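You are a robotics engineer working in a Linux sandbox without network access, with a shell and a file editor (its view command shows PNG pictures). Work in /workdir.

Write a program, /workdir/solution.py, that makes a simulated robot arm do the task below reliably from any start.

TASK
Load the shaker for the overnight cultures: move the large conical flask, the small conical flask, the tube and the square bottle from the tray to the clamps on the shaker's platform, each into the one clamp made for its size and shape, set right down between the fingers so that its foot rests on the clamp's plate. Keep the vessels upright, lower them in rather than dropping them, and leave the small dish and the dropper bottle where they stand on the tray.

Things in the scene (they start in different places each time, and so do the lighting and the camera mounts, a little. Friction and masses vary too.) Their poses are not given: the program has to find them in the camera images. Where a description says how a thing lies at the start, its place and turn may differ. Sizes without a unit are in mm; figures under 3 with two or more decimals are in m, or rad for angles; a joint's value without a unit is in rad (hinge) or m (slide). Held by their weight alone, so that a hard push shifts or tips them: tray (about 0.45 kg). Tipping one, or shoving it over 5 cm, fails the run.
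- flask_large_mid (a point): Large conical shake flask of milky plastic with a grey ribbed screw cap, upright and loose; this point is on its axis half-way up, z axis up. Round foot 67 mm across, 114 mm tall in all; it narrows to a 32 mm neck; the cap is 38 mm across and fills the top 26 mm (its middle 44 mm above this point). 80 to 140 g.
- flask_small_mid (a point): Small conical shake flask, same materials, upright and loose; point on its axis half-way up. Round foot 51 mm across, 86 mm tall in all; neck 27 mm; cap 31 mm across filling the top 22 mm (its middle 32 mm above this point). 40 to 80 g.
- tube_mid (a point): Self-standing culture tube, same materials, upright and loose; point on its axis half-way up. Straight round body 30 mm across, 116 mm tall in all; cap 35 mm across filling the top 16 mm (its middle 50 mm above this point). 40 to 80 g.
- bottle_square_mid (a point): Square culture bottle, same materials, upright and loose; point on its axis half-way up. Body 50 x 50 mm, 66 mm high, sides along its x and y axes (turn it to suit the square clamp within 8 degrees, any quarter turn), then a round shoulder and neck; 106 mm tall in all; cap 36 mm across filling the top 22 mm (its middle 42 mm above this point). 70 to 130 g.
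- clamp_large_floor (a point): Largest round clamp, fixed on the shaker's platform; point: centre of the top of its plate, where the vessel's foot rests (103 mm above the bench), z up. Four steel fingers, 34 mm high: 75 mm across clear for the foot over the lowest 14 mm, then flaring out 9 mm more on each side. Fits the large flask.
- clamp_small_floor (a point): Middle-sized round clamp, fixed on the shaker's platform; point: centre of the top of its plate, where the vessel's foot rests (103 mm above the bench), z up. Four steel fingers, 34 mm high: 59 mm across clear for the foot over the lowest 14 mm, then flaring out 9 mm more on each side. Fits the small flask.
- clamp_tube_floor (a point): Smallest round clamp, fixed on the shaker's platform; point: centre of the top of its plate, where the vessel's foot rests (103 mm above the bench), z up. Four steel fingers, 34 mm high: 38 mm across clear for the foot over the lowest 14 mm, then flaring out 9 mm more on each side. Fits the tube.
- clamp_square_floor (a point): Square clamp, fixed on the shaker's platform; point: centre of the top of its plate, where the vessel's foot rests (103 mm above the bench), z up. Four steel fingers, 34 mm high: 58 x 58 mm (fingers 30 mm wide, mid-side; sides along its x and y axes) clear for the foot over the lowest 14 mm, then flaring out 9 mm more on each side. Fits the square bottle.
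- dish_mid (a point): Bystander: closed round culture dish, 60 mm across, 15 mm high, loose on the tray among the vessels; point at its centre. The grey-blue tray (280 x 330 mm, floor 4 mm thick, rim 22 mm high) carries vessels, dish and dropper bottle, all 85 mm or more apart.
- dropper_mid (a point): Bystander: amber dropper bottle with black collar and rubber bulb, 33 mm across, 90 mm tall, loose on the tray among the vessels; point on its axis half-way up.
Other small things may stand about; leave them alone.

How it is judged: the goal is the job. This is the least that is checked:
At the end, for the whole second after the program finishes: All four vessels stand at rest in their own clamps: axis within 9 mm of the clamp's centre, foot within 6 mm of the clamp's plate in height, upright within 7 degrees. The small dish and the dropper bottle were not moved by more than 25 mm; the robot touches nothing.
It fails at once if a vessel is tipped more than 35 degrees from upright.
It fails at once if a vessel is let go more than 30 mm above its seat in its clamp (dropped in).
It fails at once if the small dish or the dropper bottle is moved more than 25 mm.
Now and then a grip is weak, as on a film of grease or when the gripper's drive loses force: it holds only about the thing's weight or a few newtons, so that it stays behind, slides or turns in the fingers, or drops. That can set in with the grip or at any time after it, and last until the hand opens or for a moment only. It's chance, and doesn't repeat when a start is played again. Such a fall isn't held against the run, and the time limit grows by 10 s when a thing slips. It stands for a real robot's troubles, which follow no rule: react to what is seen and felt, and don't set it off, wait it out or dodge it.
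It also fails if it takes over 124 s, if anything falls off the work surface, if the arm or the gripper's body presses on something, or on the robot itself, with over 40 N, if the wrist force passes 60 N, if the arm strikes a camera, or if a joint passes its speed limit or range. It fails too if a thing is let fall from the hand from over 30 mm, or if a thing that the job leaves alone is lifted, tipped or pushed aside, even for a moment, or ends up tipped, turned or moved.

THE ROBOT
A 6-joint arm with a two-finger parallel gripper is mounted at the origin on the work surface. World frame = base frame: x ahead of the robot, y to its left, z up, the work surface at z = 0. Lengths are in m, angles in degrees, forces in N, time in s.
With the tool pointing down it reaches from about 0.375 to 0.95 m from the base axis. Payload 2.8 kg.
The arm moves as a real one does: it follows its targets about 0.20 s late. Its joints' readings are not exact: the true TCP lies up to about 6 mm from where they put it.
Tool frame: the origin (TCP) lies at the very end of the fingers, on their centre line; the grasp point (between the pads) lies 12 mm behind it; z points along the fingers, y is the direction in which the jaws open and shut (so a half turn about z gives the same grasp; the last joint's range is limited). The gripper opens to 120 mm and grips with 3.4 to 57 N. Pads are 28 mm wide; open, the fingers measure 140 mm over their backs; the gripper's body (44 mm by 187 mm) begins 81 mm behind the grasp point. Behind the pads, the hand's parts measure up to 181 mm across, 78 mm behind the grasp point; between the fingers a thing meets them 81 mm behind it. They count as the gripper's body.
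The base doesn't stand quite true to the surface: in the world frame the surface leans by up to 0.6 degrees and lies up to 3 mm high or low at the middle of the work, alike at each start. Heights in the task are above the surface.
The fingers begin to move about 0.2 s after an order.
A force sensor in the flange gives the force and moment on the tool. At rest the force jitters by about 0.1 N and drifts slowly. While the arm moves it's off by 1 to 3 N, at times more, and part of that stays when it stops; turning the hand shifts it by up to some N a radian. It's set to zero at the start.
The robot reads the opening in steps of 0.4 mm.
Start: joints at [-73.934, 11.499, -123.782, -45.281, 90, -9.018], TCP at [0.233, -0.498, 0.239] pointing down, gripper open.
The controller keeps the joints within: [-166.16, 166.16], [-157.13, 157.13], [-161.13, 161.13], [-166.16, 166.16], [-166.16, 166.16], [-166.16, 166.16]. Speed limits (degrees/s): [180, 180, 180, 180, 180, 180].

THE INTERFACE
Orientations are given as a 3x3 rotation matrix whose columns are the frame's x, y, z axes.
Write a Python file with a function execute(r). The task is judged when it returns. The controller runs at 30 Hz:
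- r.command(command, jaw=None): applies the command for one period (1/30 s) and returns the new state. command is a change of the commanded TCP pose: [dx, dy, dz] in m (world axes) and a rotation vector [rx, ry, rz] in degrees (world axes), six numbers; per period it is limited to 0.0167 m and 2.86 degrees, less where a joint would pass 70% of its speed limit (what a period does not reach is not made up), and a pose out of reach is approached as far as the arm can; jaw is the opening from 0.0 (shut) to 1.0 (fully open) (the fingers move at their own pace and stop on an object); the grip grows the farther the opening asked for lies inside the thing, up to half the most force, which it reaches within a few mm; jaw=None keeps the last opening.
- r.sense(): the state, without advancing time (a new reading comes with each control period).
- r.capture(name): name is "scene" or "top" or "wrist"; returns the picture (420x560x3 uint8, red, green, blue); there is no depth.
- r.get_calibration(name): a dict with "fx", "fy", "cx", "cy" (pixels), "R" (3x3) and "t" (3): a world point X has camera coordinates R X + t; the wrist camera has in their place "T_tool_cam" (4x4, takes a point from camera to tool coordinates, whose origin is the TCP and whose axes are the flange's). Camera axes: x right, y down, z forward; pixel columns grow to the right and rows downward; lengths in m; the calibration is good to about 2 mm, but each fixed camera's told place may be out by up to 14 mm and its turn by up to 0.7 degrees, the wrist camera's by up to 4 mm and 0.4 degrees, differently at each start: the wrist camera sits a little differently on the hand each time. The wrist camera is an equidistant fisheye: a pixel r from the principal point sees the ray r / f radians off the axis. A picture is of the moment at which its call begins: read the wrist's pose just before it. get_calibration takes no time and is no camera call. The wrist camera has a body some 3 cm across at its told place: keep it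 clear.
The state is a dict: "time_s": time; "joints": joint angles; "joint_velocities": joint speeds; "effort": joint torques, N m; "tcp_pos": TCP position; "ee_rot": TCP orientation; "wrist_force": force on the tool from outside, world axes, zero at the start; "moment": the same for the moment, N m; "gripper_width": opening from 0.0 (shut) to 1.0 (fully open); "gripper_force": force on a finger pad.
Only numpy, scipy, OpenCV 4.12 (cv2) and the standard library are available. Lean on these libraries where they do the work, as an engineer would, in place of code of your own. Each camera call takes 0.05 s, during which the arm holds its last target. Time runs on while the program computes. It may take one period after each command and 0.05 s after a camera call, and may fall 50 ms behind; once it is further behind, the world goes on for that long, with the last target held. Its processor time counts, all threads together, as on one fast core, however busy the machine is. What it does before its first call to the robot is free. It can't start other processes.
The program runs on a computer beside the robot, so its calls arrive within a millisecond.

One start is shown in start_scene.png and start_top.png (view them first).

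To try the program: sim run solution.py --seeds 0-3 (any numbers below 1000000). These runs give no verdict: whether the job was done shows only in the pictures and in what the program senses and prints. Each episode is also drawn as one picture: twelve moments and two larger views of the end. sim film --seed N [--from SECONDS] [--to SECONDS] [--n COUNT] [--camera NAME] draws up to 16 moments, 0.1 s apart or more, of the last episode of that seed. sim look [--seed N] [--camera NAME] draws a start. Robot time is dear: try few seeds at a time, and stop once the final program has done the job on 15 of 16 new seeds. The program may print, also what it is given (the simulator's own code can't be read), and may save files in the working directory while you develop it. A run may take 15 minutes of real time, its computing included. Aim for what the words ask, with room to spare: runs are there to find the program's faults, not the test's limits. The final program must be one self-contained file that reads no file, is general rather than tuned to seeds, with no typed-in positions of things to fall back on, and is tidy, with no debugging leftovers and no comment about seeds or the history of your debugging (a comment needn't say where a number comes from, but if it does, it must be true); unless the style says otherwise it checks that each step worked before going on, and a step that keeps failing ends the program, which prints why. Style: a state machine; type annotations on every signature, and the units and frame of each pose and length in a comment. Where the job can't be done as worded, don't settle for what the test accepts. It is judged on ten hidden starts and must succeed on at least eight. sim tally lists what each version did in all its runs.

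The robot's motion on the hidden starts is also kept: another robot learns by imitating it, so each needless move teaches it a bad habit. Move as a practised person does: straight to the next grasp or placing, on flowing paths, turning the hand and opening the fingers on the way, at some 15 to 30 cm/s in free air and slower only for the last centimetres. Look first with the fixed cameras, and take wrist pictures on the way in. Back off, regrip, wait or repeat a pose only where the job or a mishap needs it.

View /workdir/start_scene.png

View /workdir/start_top.png

```bash
cd /workdir; ls -la; sim --help; nproc; python3 -V
```

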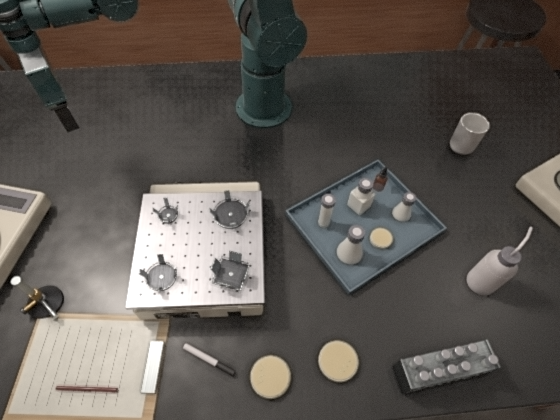

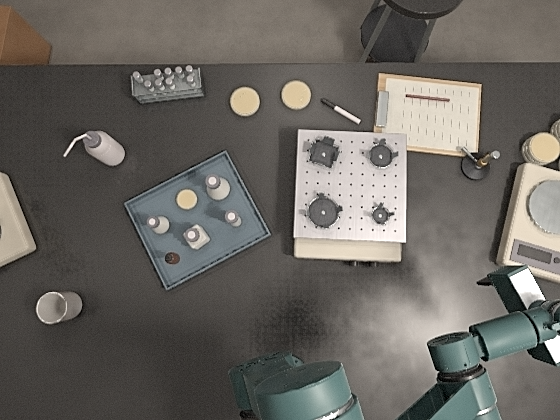

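```text
total 684
drwxr-xr-x  3 agent agent   4096 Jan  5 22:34 .
drwxr-xr-x 23 root  root    4096 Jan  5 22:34 ..
drwxr-xr-x  2 agent agent   4096 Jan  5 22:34 pics
-rw-r--r--  1 agent agent 321899 Jan  1  1970 start_scene.png
-rw-r--r--  1 agent agent 361581 Jan  1  1970 start_top.png
usage: sim [-h] {run,look,film,tally} ...

positional arguments:
  {run,look,film,tally}

options:
  -h, --help            show this help message and exit
4
Python 3.13.15
```

```bash
cd /workdir; for c in run look film tally; do sim $c --help; done; for s in 1 2 3; do sim look --seed $s; done; ls pics
```

```text
usage: sim run [-h] [--seeds SEEDS] [--film] program

positional arguments:
  program

options:
  -h, --help     show this help message and exit
  --seeds SEEDS
  --film
usage: sim look [-h] [--seed SEED] [--camera CAMERA]

options:
  -h, --help       show this help message and exit
  --seed SEED
  --camera CAMERA
usage: sim film [-h] [--seed SEED] [--from START] [--to STOP] [--n N]
                [--camera CAMERA]

options:
  -h, --help       show this help message and exit
  --seed SEED
  --from START
  --to STOP
  --n N
  --camera CAMERA
usage: sim tally [-h] [program]

positional arguments:
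  program

options:
  -h, --help  show this help message and exit
picture: /workdir/pics/look_1.png
picture: /workdir/pics/look_2.png
picture: /workdir/pics/look_3.png
look_1.png
look_2.png
look_3.png
```

View /workdir/pics/look_1.png

View /workdir/pics/look_2.png

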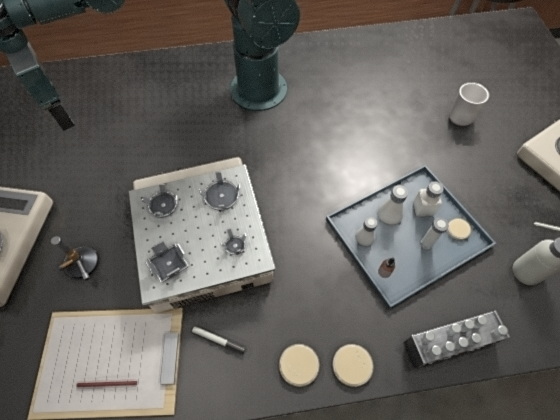

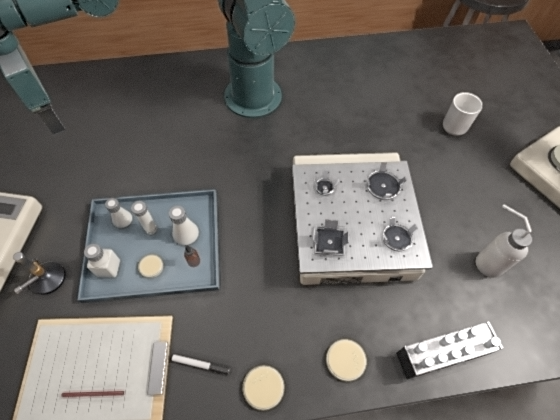

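```bash
cd /workdir; mkdir -p data; cat > probe0.py <<'E'
import numpy as np, pickle, hashlib
def execute(r):
    d={'state':r.sense()}
    for n in ('scene','top','wrist'):
        d[n]=r.capture(n); d[n+'_cal']=r.get_calibration(n)
    h=hashlib.md5(d['top'].tobytes()).hexdigest()[:6]
    pickle.dump(d,open(f'data/s_{h}.pkl','wb'))
    print('ID',h)
    np.set_printoptions(precision=4,suppress=True)
    for k,v in d.items():
        if isinstance(v,dict): print(k,v)
E
time sim run probe0.py --seeds 0-1; ls data pics
```

```text
seed 0: ran (1.45 s)
  peaks (forces smoothed over 0.04 s; joint_speed as a share of its limit): {'wrist_N': 1.04, 'joint_speed': 0.01}
  printed:
    ID f91128
    state {'time_s': 0.0, 'joints': array([ -73.9349,   11.7821, -124.1705,  -45.0054,   89.9988,   -9.0208]), 'joint_velocities': array([ 0.0369,  0.8143, -1.5196,  0.9214, -0.2395,  0.0055]), 'effort': array([ -0.047 , -22.9266,  15.386 ,  -3.8101,   0.0039,   0.0019]), 'tcp_pos': array([ 0.2318, -0.4933,  0.2318]), 'ee_rot': array([[ 0.4239, -0.9057, -0.0046],
           [-0.9055, -0.424 ,  0.0159],
           [-0.0163, -0.0026, -0.9999]]), 'wrist_force': array([0., 0., 0.]), 'moment': array([-0.    , -0.0007,  0.0004]), 'gripper_force': 0.0, 'gripper_width': 0.9997834776815455}
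    scene_cal {'fx': 405.4843304589345, 'fy': 405.4843304589345, 'cx': 279.65200953430485, 'cy': 219.32608973371077, 'R': array([[ 0.1625,  0.9866,  0.0175],
           [ 0.8473, -0.1304, -0.5149],
           [-0.5056,  0.0985, -0.8571]]), 't': array([-0.0758, -0.3771,  1.3411])}
    top_cal {'fx': 444.80328749021885, 'fy': 444.80328749021885, 'cx': 280.3814739777684, 'cy': 204.78932919665468, 'R': array([[ 0.0052, -1.    , -0.0082],
           [-0.9838, -0.0036, -0.1793],
           [ 0.1793,  0.009 , -0.9838]]), 't': array([-0.007 ,  0.5246,  1.2089])}
    wrist_cal {'fx': 338.77079563090115, 'fy': 338.77079563090115, 'cx': 281.14959381390133, 'cy': 210.61527033315198, 'T_tool_cam': array([[ 0.0001, -0.9557, -0.2945,  0.0828],
           [ 1.    , -0.    ,  0.0004, -0.0139],
           [-0.0004, -0.2945,  0.9557, -0.1635],
           [ 0.    ,  0.    ,  0.    ,  1.    ]])}
seed 1: ran (1.45 s)
  peaks (forces smoothed over 0.04 s; joint_speed as a share of its limit): {'wrist_N': 1.04, 'joint_speed': 0.01}
  printed:
    ID 14a829
    state {'time_s': 0.0, 'joints': array([ -73.9337,   11.7832, -124.1722,  -45.0066,   89.9991,   -9.0178]), 'joint_velocities': array([-0.114 ,  0.9207, -1.4874,  1.0032,  0.1805,  0.196 ]), 'effort': array([ -0.0458, -22.9336,  15.3886,  -3.8093,   0.0098,   0.0047]), 'tcp_pos': array([ 0.2318, -0.4932,  0.2318]), 'ee_rot': array([[ 0.4239, -0.9057, -0.0046],
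           [-0.9056, -0.4239,  0.0159],
           [-0.0164, -0.0026, -0.9999]]), 'wrist_force': array([0., 0., 0.]), 'moment': array([0.0078, 0.0052, 0.0029]), 'gripper_force': 0.0, 'gripper_width': 0.9997834776815455}
    scene_cal {'fx': 405.4843304589345, 'fy': 405.4843304589345, 'cx': 279.65200953430485, 'cy': 219.32608973371077, 'R': array([[ 0.15  ,  0.9887,  0.0027],
           [ 0.8713, -0.1309, -0.473 ],
           [-0.4673,  0.0733, -0.8811]]), 't': array([-0.0697, -0.4309,  1.3089])}
    top_cal {'fx': 444.80328749021885, 'fy': 444.80328749021885, 'cx': 280.3814739777684, 'cy': 204.78932919665468, 'R': array([[ 0.0145, -0.9998,  0.012 ],
           [-0.9825, -0.0165, -0.1853],
           [ 0.1855, -0.0091, -0.9826]]), 't': array([-0.0115,  0.5171,  1.1837])}
    wrist_cal {'fx': 338.77079563090115, 'fy': 338.77079563090115, 'cx': 281.14959381390133, 'cy': 210.61527033315198, 'T_tool_cam': array([[ 0.0001, -0.9557, -0.2945,  0.0828],
           [ 1.    , -0.    ,  0.0004, -0.0139],
           [-0.0004, -0.2945,  0.9557, -0.1635],
           [ 0.    ,  0.    ,  0.    ,  1.    ]])}
2 run
data:
s_14a829.pkl
s_f91128.pkl

pics:
look_1.png
look_2.png
look_3.png

real	0m3.093s
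user	0m0.022s
sys	0m0.009s
```

```bash
cd /workdir; mv data/s_f91128.pkl data/start0.pkl; mv data/s_14a829.pkl data/start1.pkl
sed -i '/np.set_print/,$d' probe0.py
sim run probe0.py --seeds 2-23 > o.txt; python3 - <<'E'
import re,os
t=open('o.txt').read()
for s,h in re.findall(r'seed (\d+):.*?ID (\w+)',t,re.S): os.rename(f'data/s_{h}.pkl',f'data/start{s}.pkl')
import pickle,cv2,numpy as np
D=[pickle.load(open(f'data/start{s}.pkl','rb')) for s in range(24)]
for k in range(2):
  cv2.imwrite(f'pics/m{k}.png',np.vstack([np.hstack([D[k*12+i*3+j]['top'] for j in range(3)]) for i in range(4)])[...,::-1])
d=D[0]
a=cv2.resize(d['top'][110:300,110:420],None,fx=4,fy=4,interpolation=cv2.INTER_CUBIC)
b=cv2.resize(d['scene'][140:330,130:440],None,fx=4,fy=4,interpolation=cv2.INTER_CUBIC)
cv2.imwrite('pics/z.png',np.vstack([a,b])[...,::-1])
cv2.imwrite('pics/w.png',d['wrist'][...,::-1])
E
```

View /workdir/pics/m0.png

View /workdir/pics/m1.png

View /workdir/pics/z.png

View /workdir/pics/w.png

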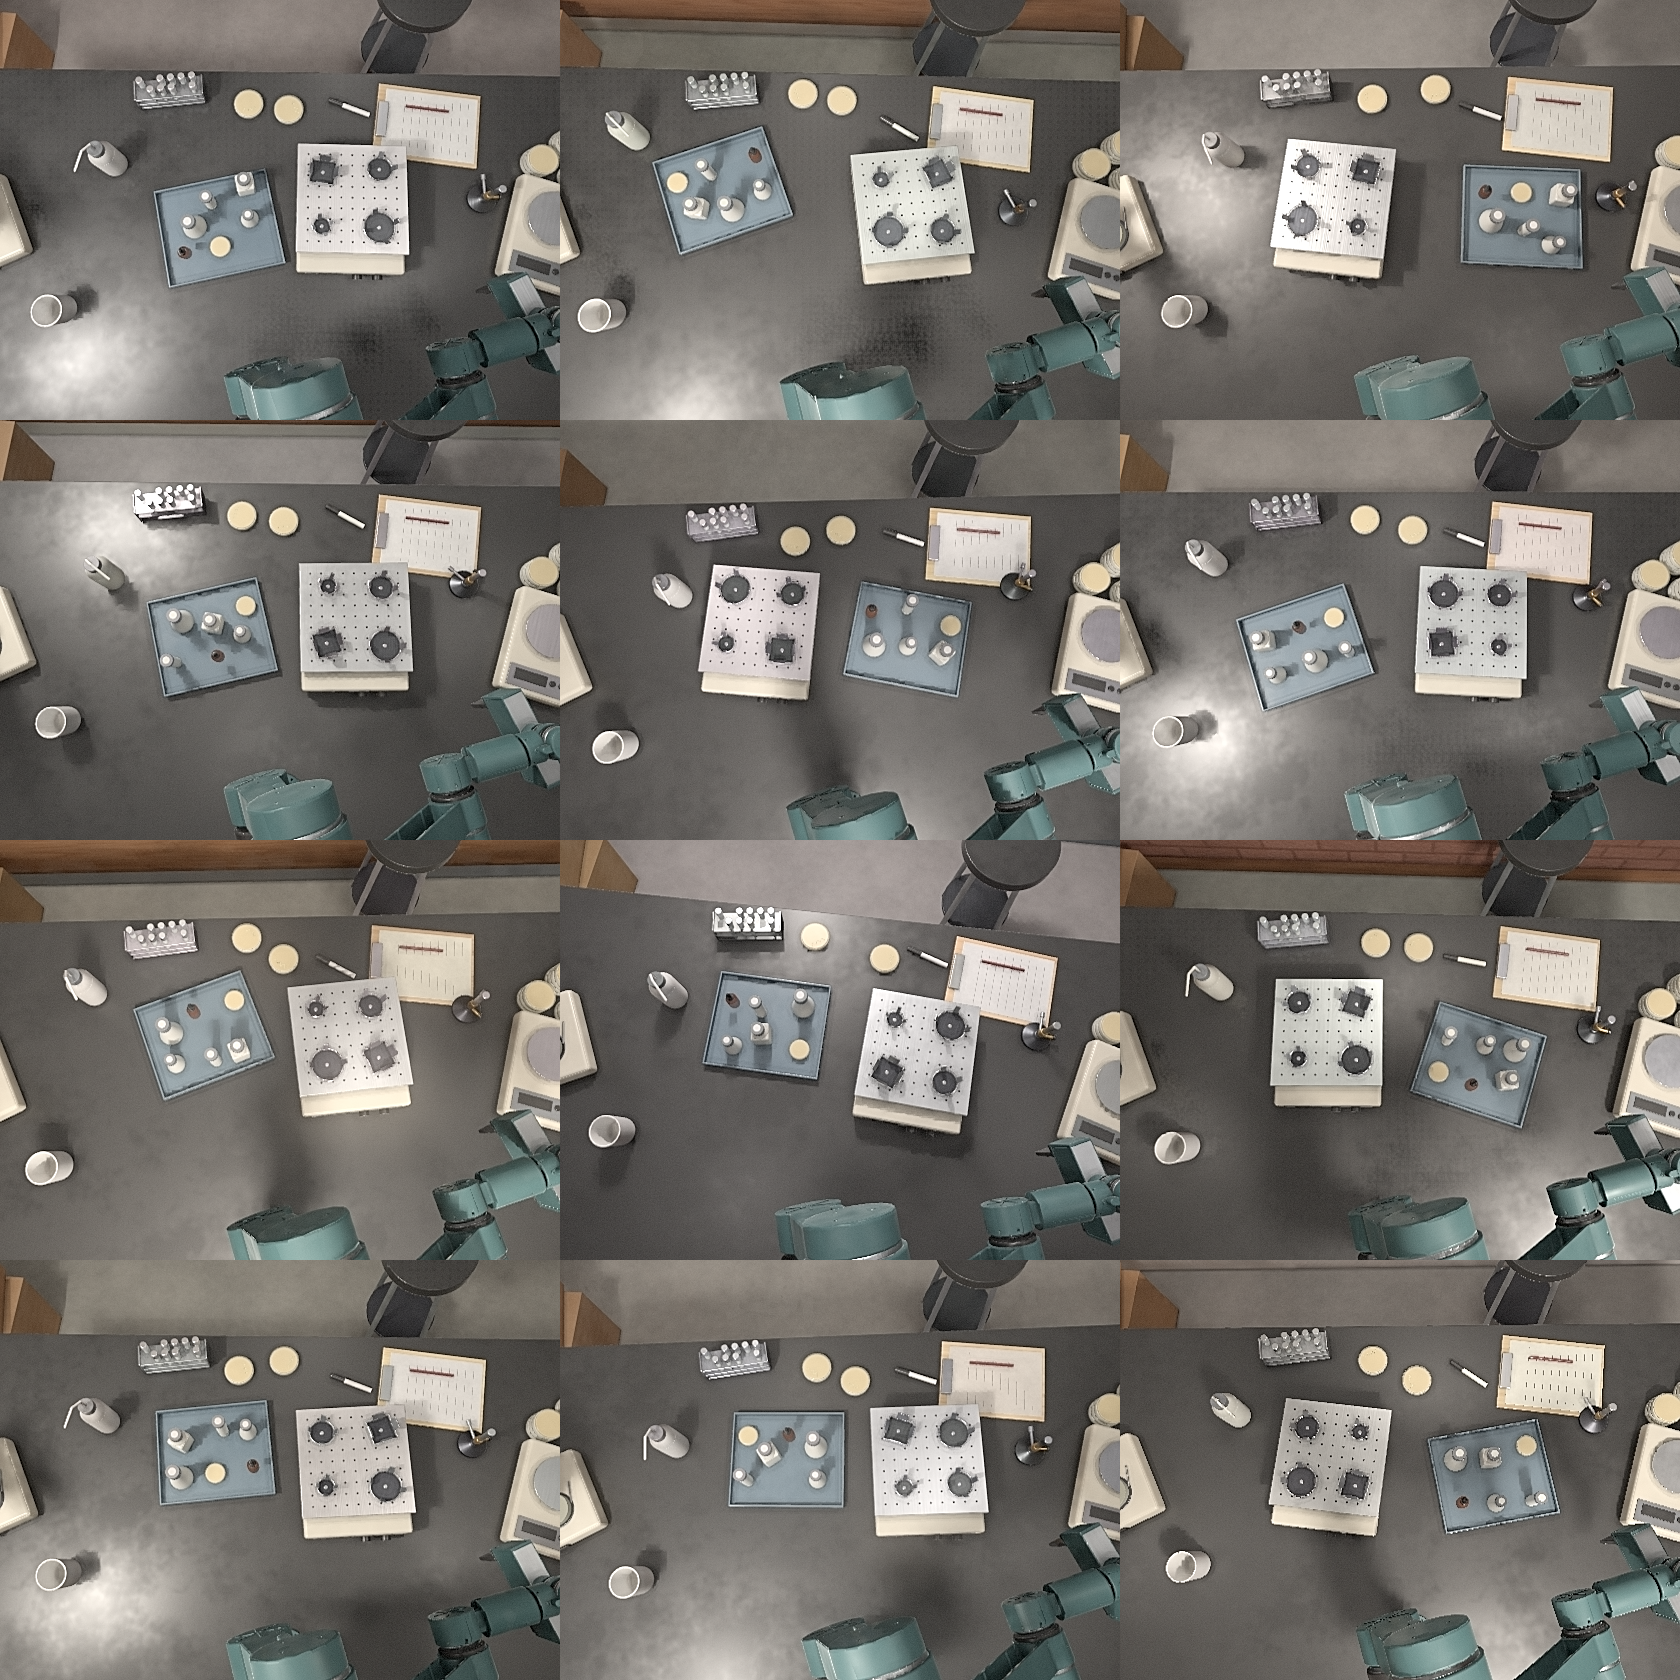

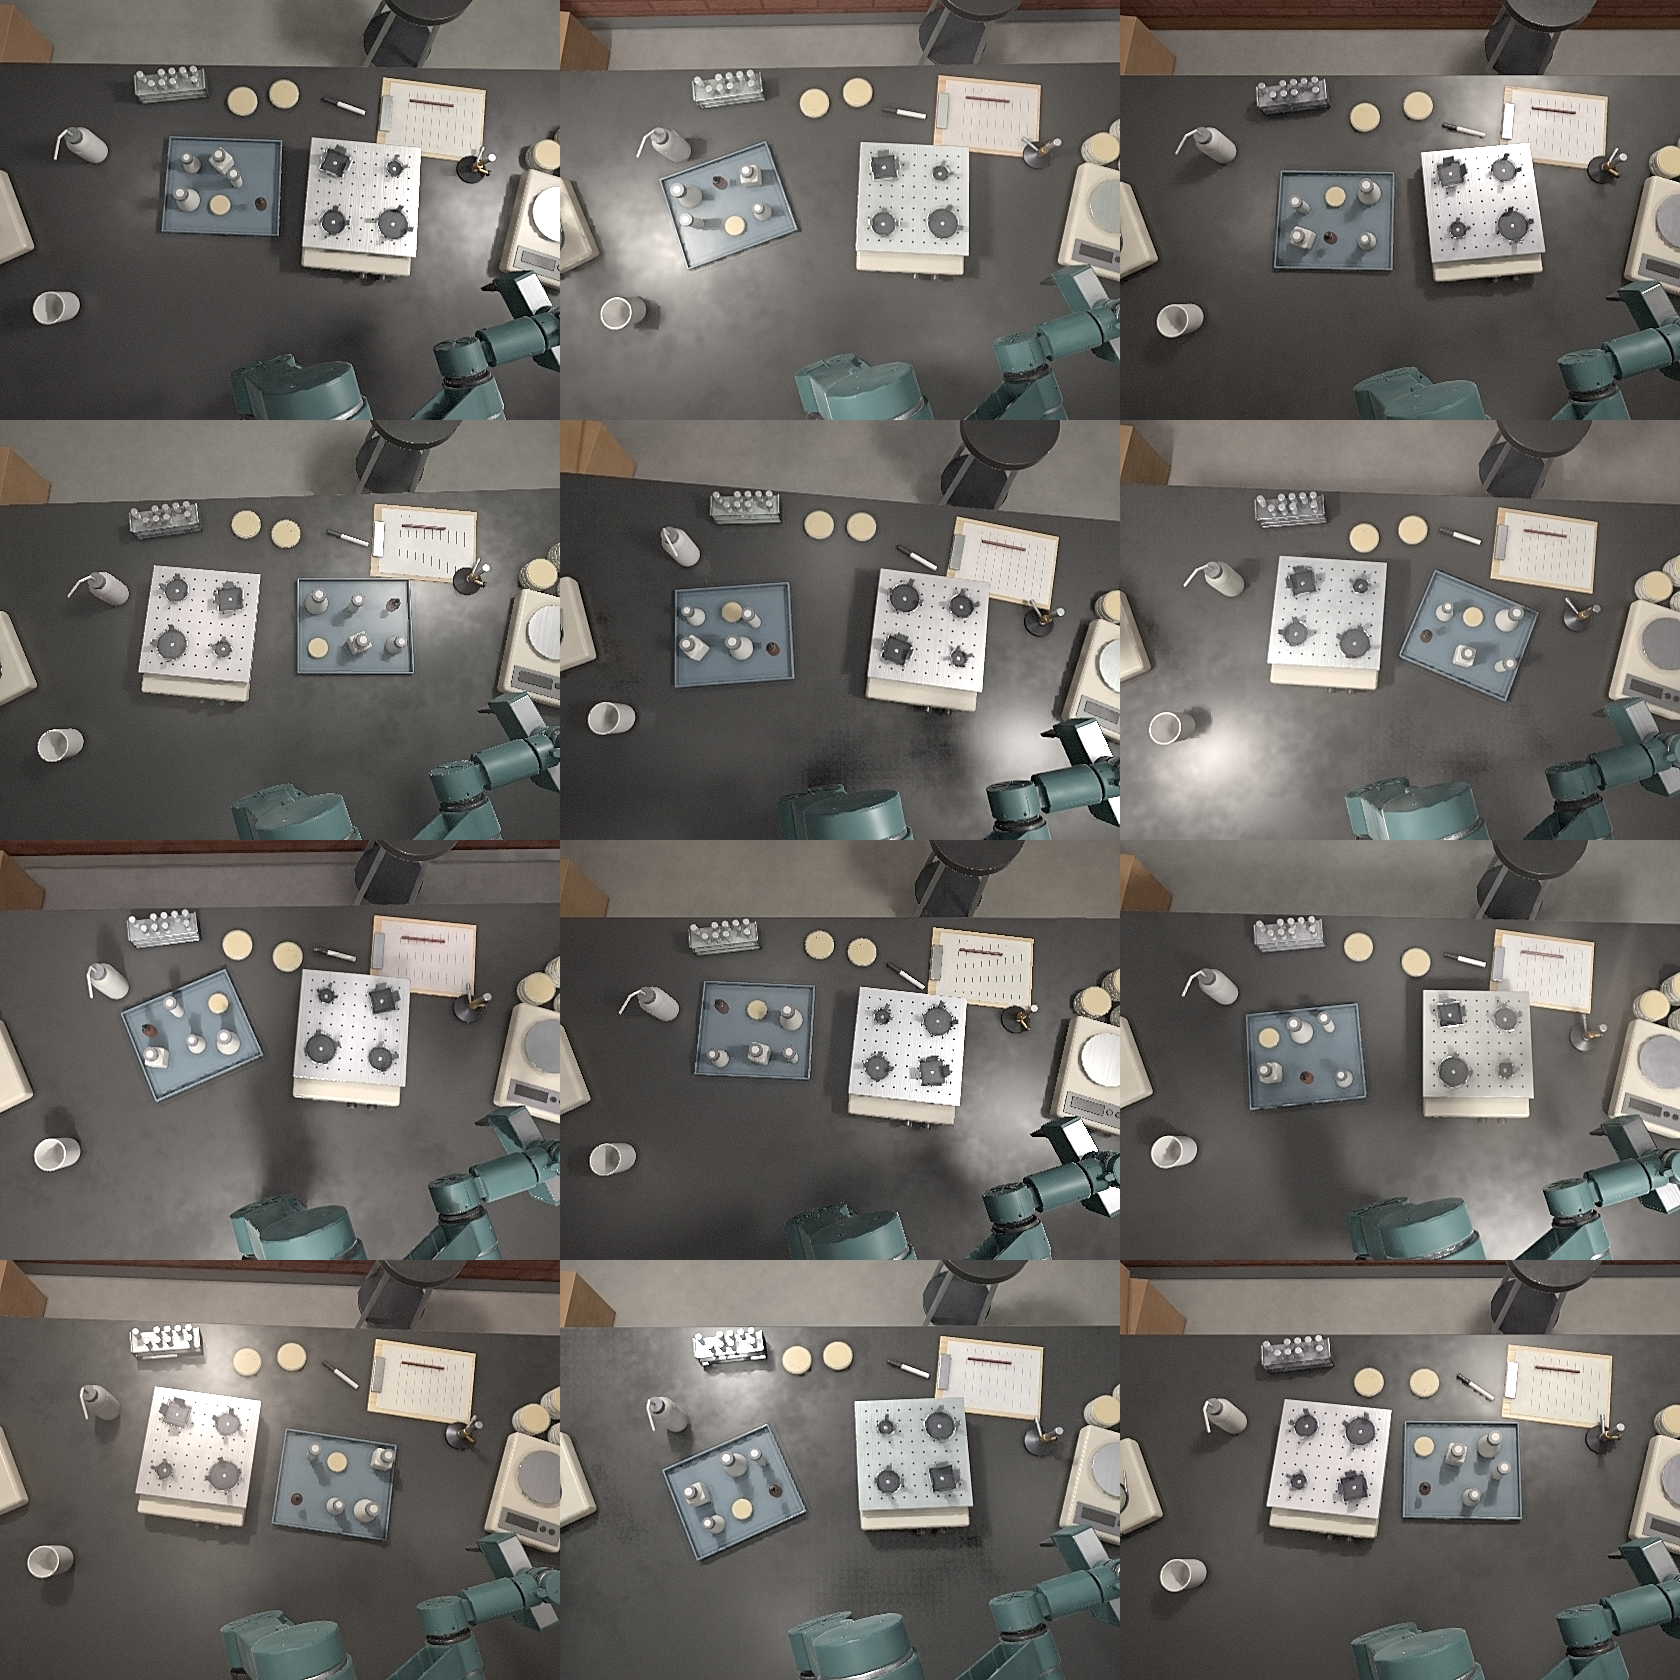

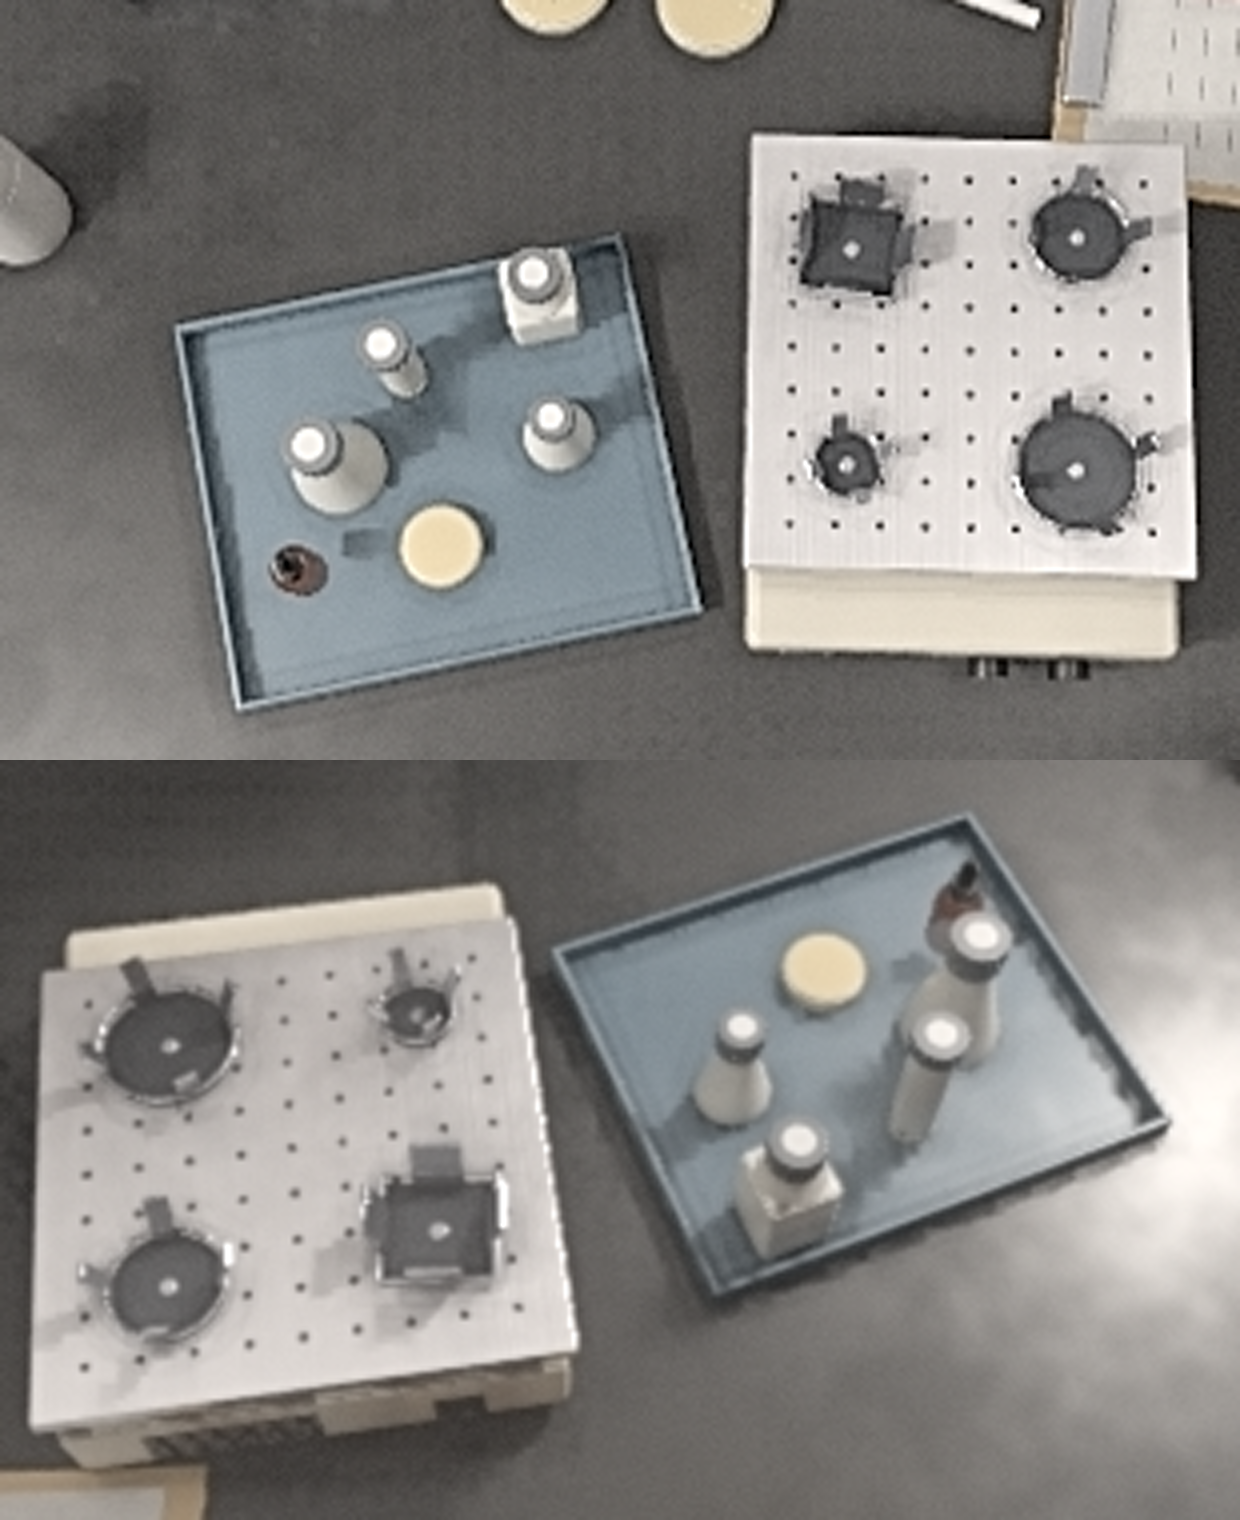

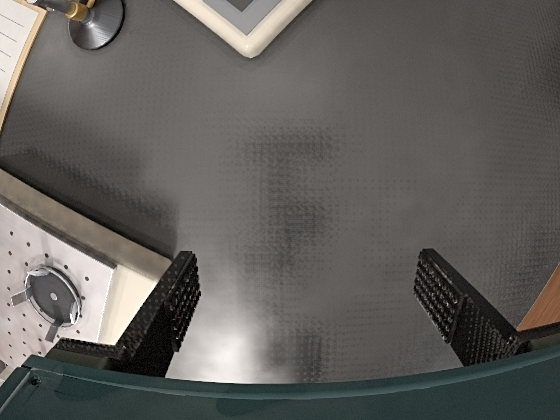

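```bash
cd /workdir; cat > t1.py <<'E'
import pickle,cv2,numpy as np
D=[pickle.load(open(f'data/start{s}.pkl','rb')) for s in range(24)]
def ortho(d,n,z,res=.002):
    c=d[n+'_cal']; xs=np.arange(.95,.3,-res); ys=np.arange(.6,-.6,-res)
    X,Y=np.meshgrid(xs,ys,indexing='ij'); P=np.stack([X,Y,X*0+z],-1)@c['R'].T+c['t']
    return cv2.remap(d[n],(P[...,0]/P[...,2]*c['fx']+c['cx']).astype('f4'),(P[...,1]/P[...,2]*c['fy']+c['cy']).astype('f4'),cv2.INTER_CUBIC)
cv2.imwrite('pics/z.png',np.vstack([np.hstack([ortho(D[s],n,.103,.0015) for n in('top','scene')]) for s in (12,13,20,21)])[...,::-1])
cv2.imwrite('pics/m0.png',np.vstack([np.hstack([D[i*4+j]['scene'][110:350,60:520] for j in range(4)]) for i in range(6)])[...,::-1])
E
python3 t1.py
```

View /workdir/pics/z.png

View /workdir/pics/m0.png

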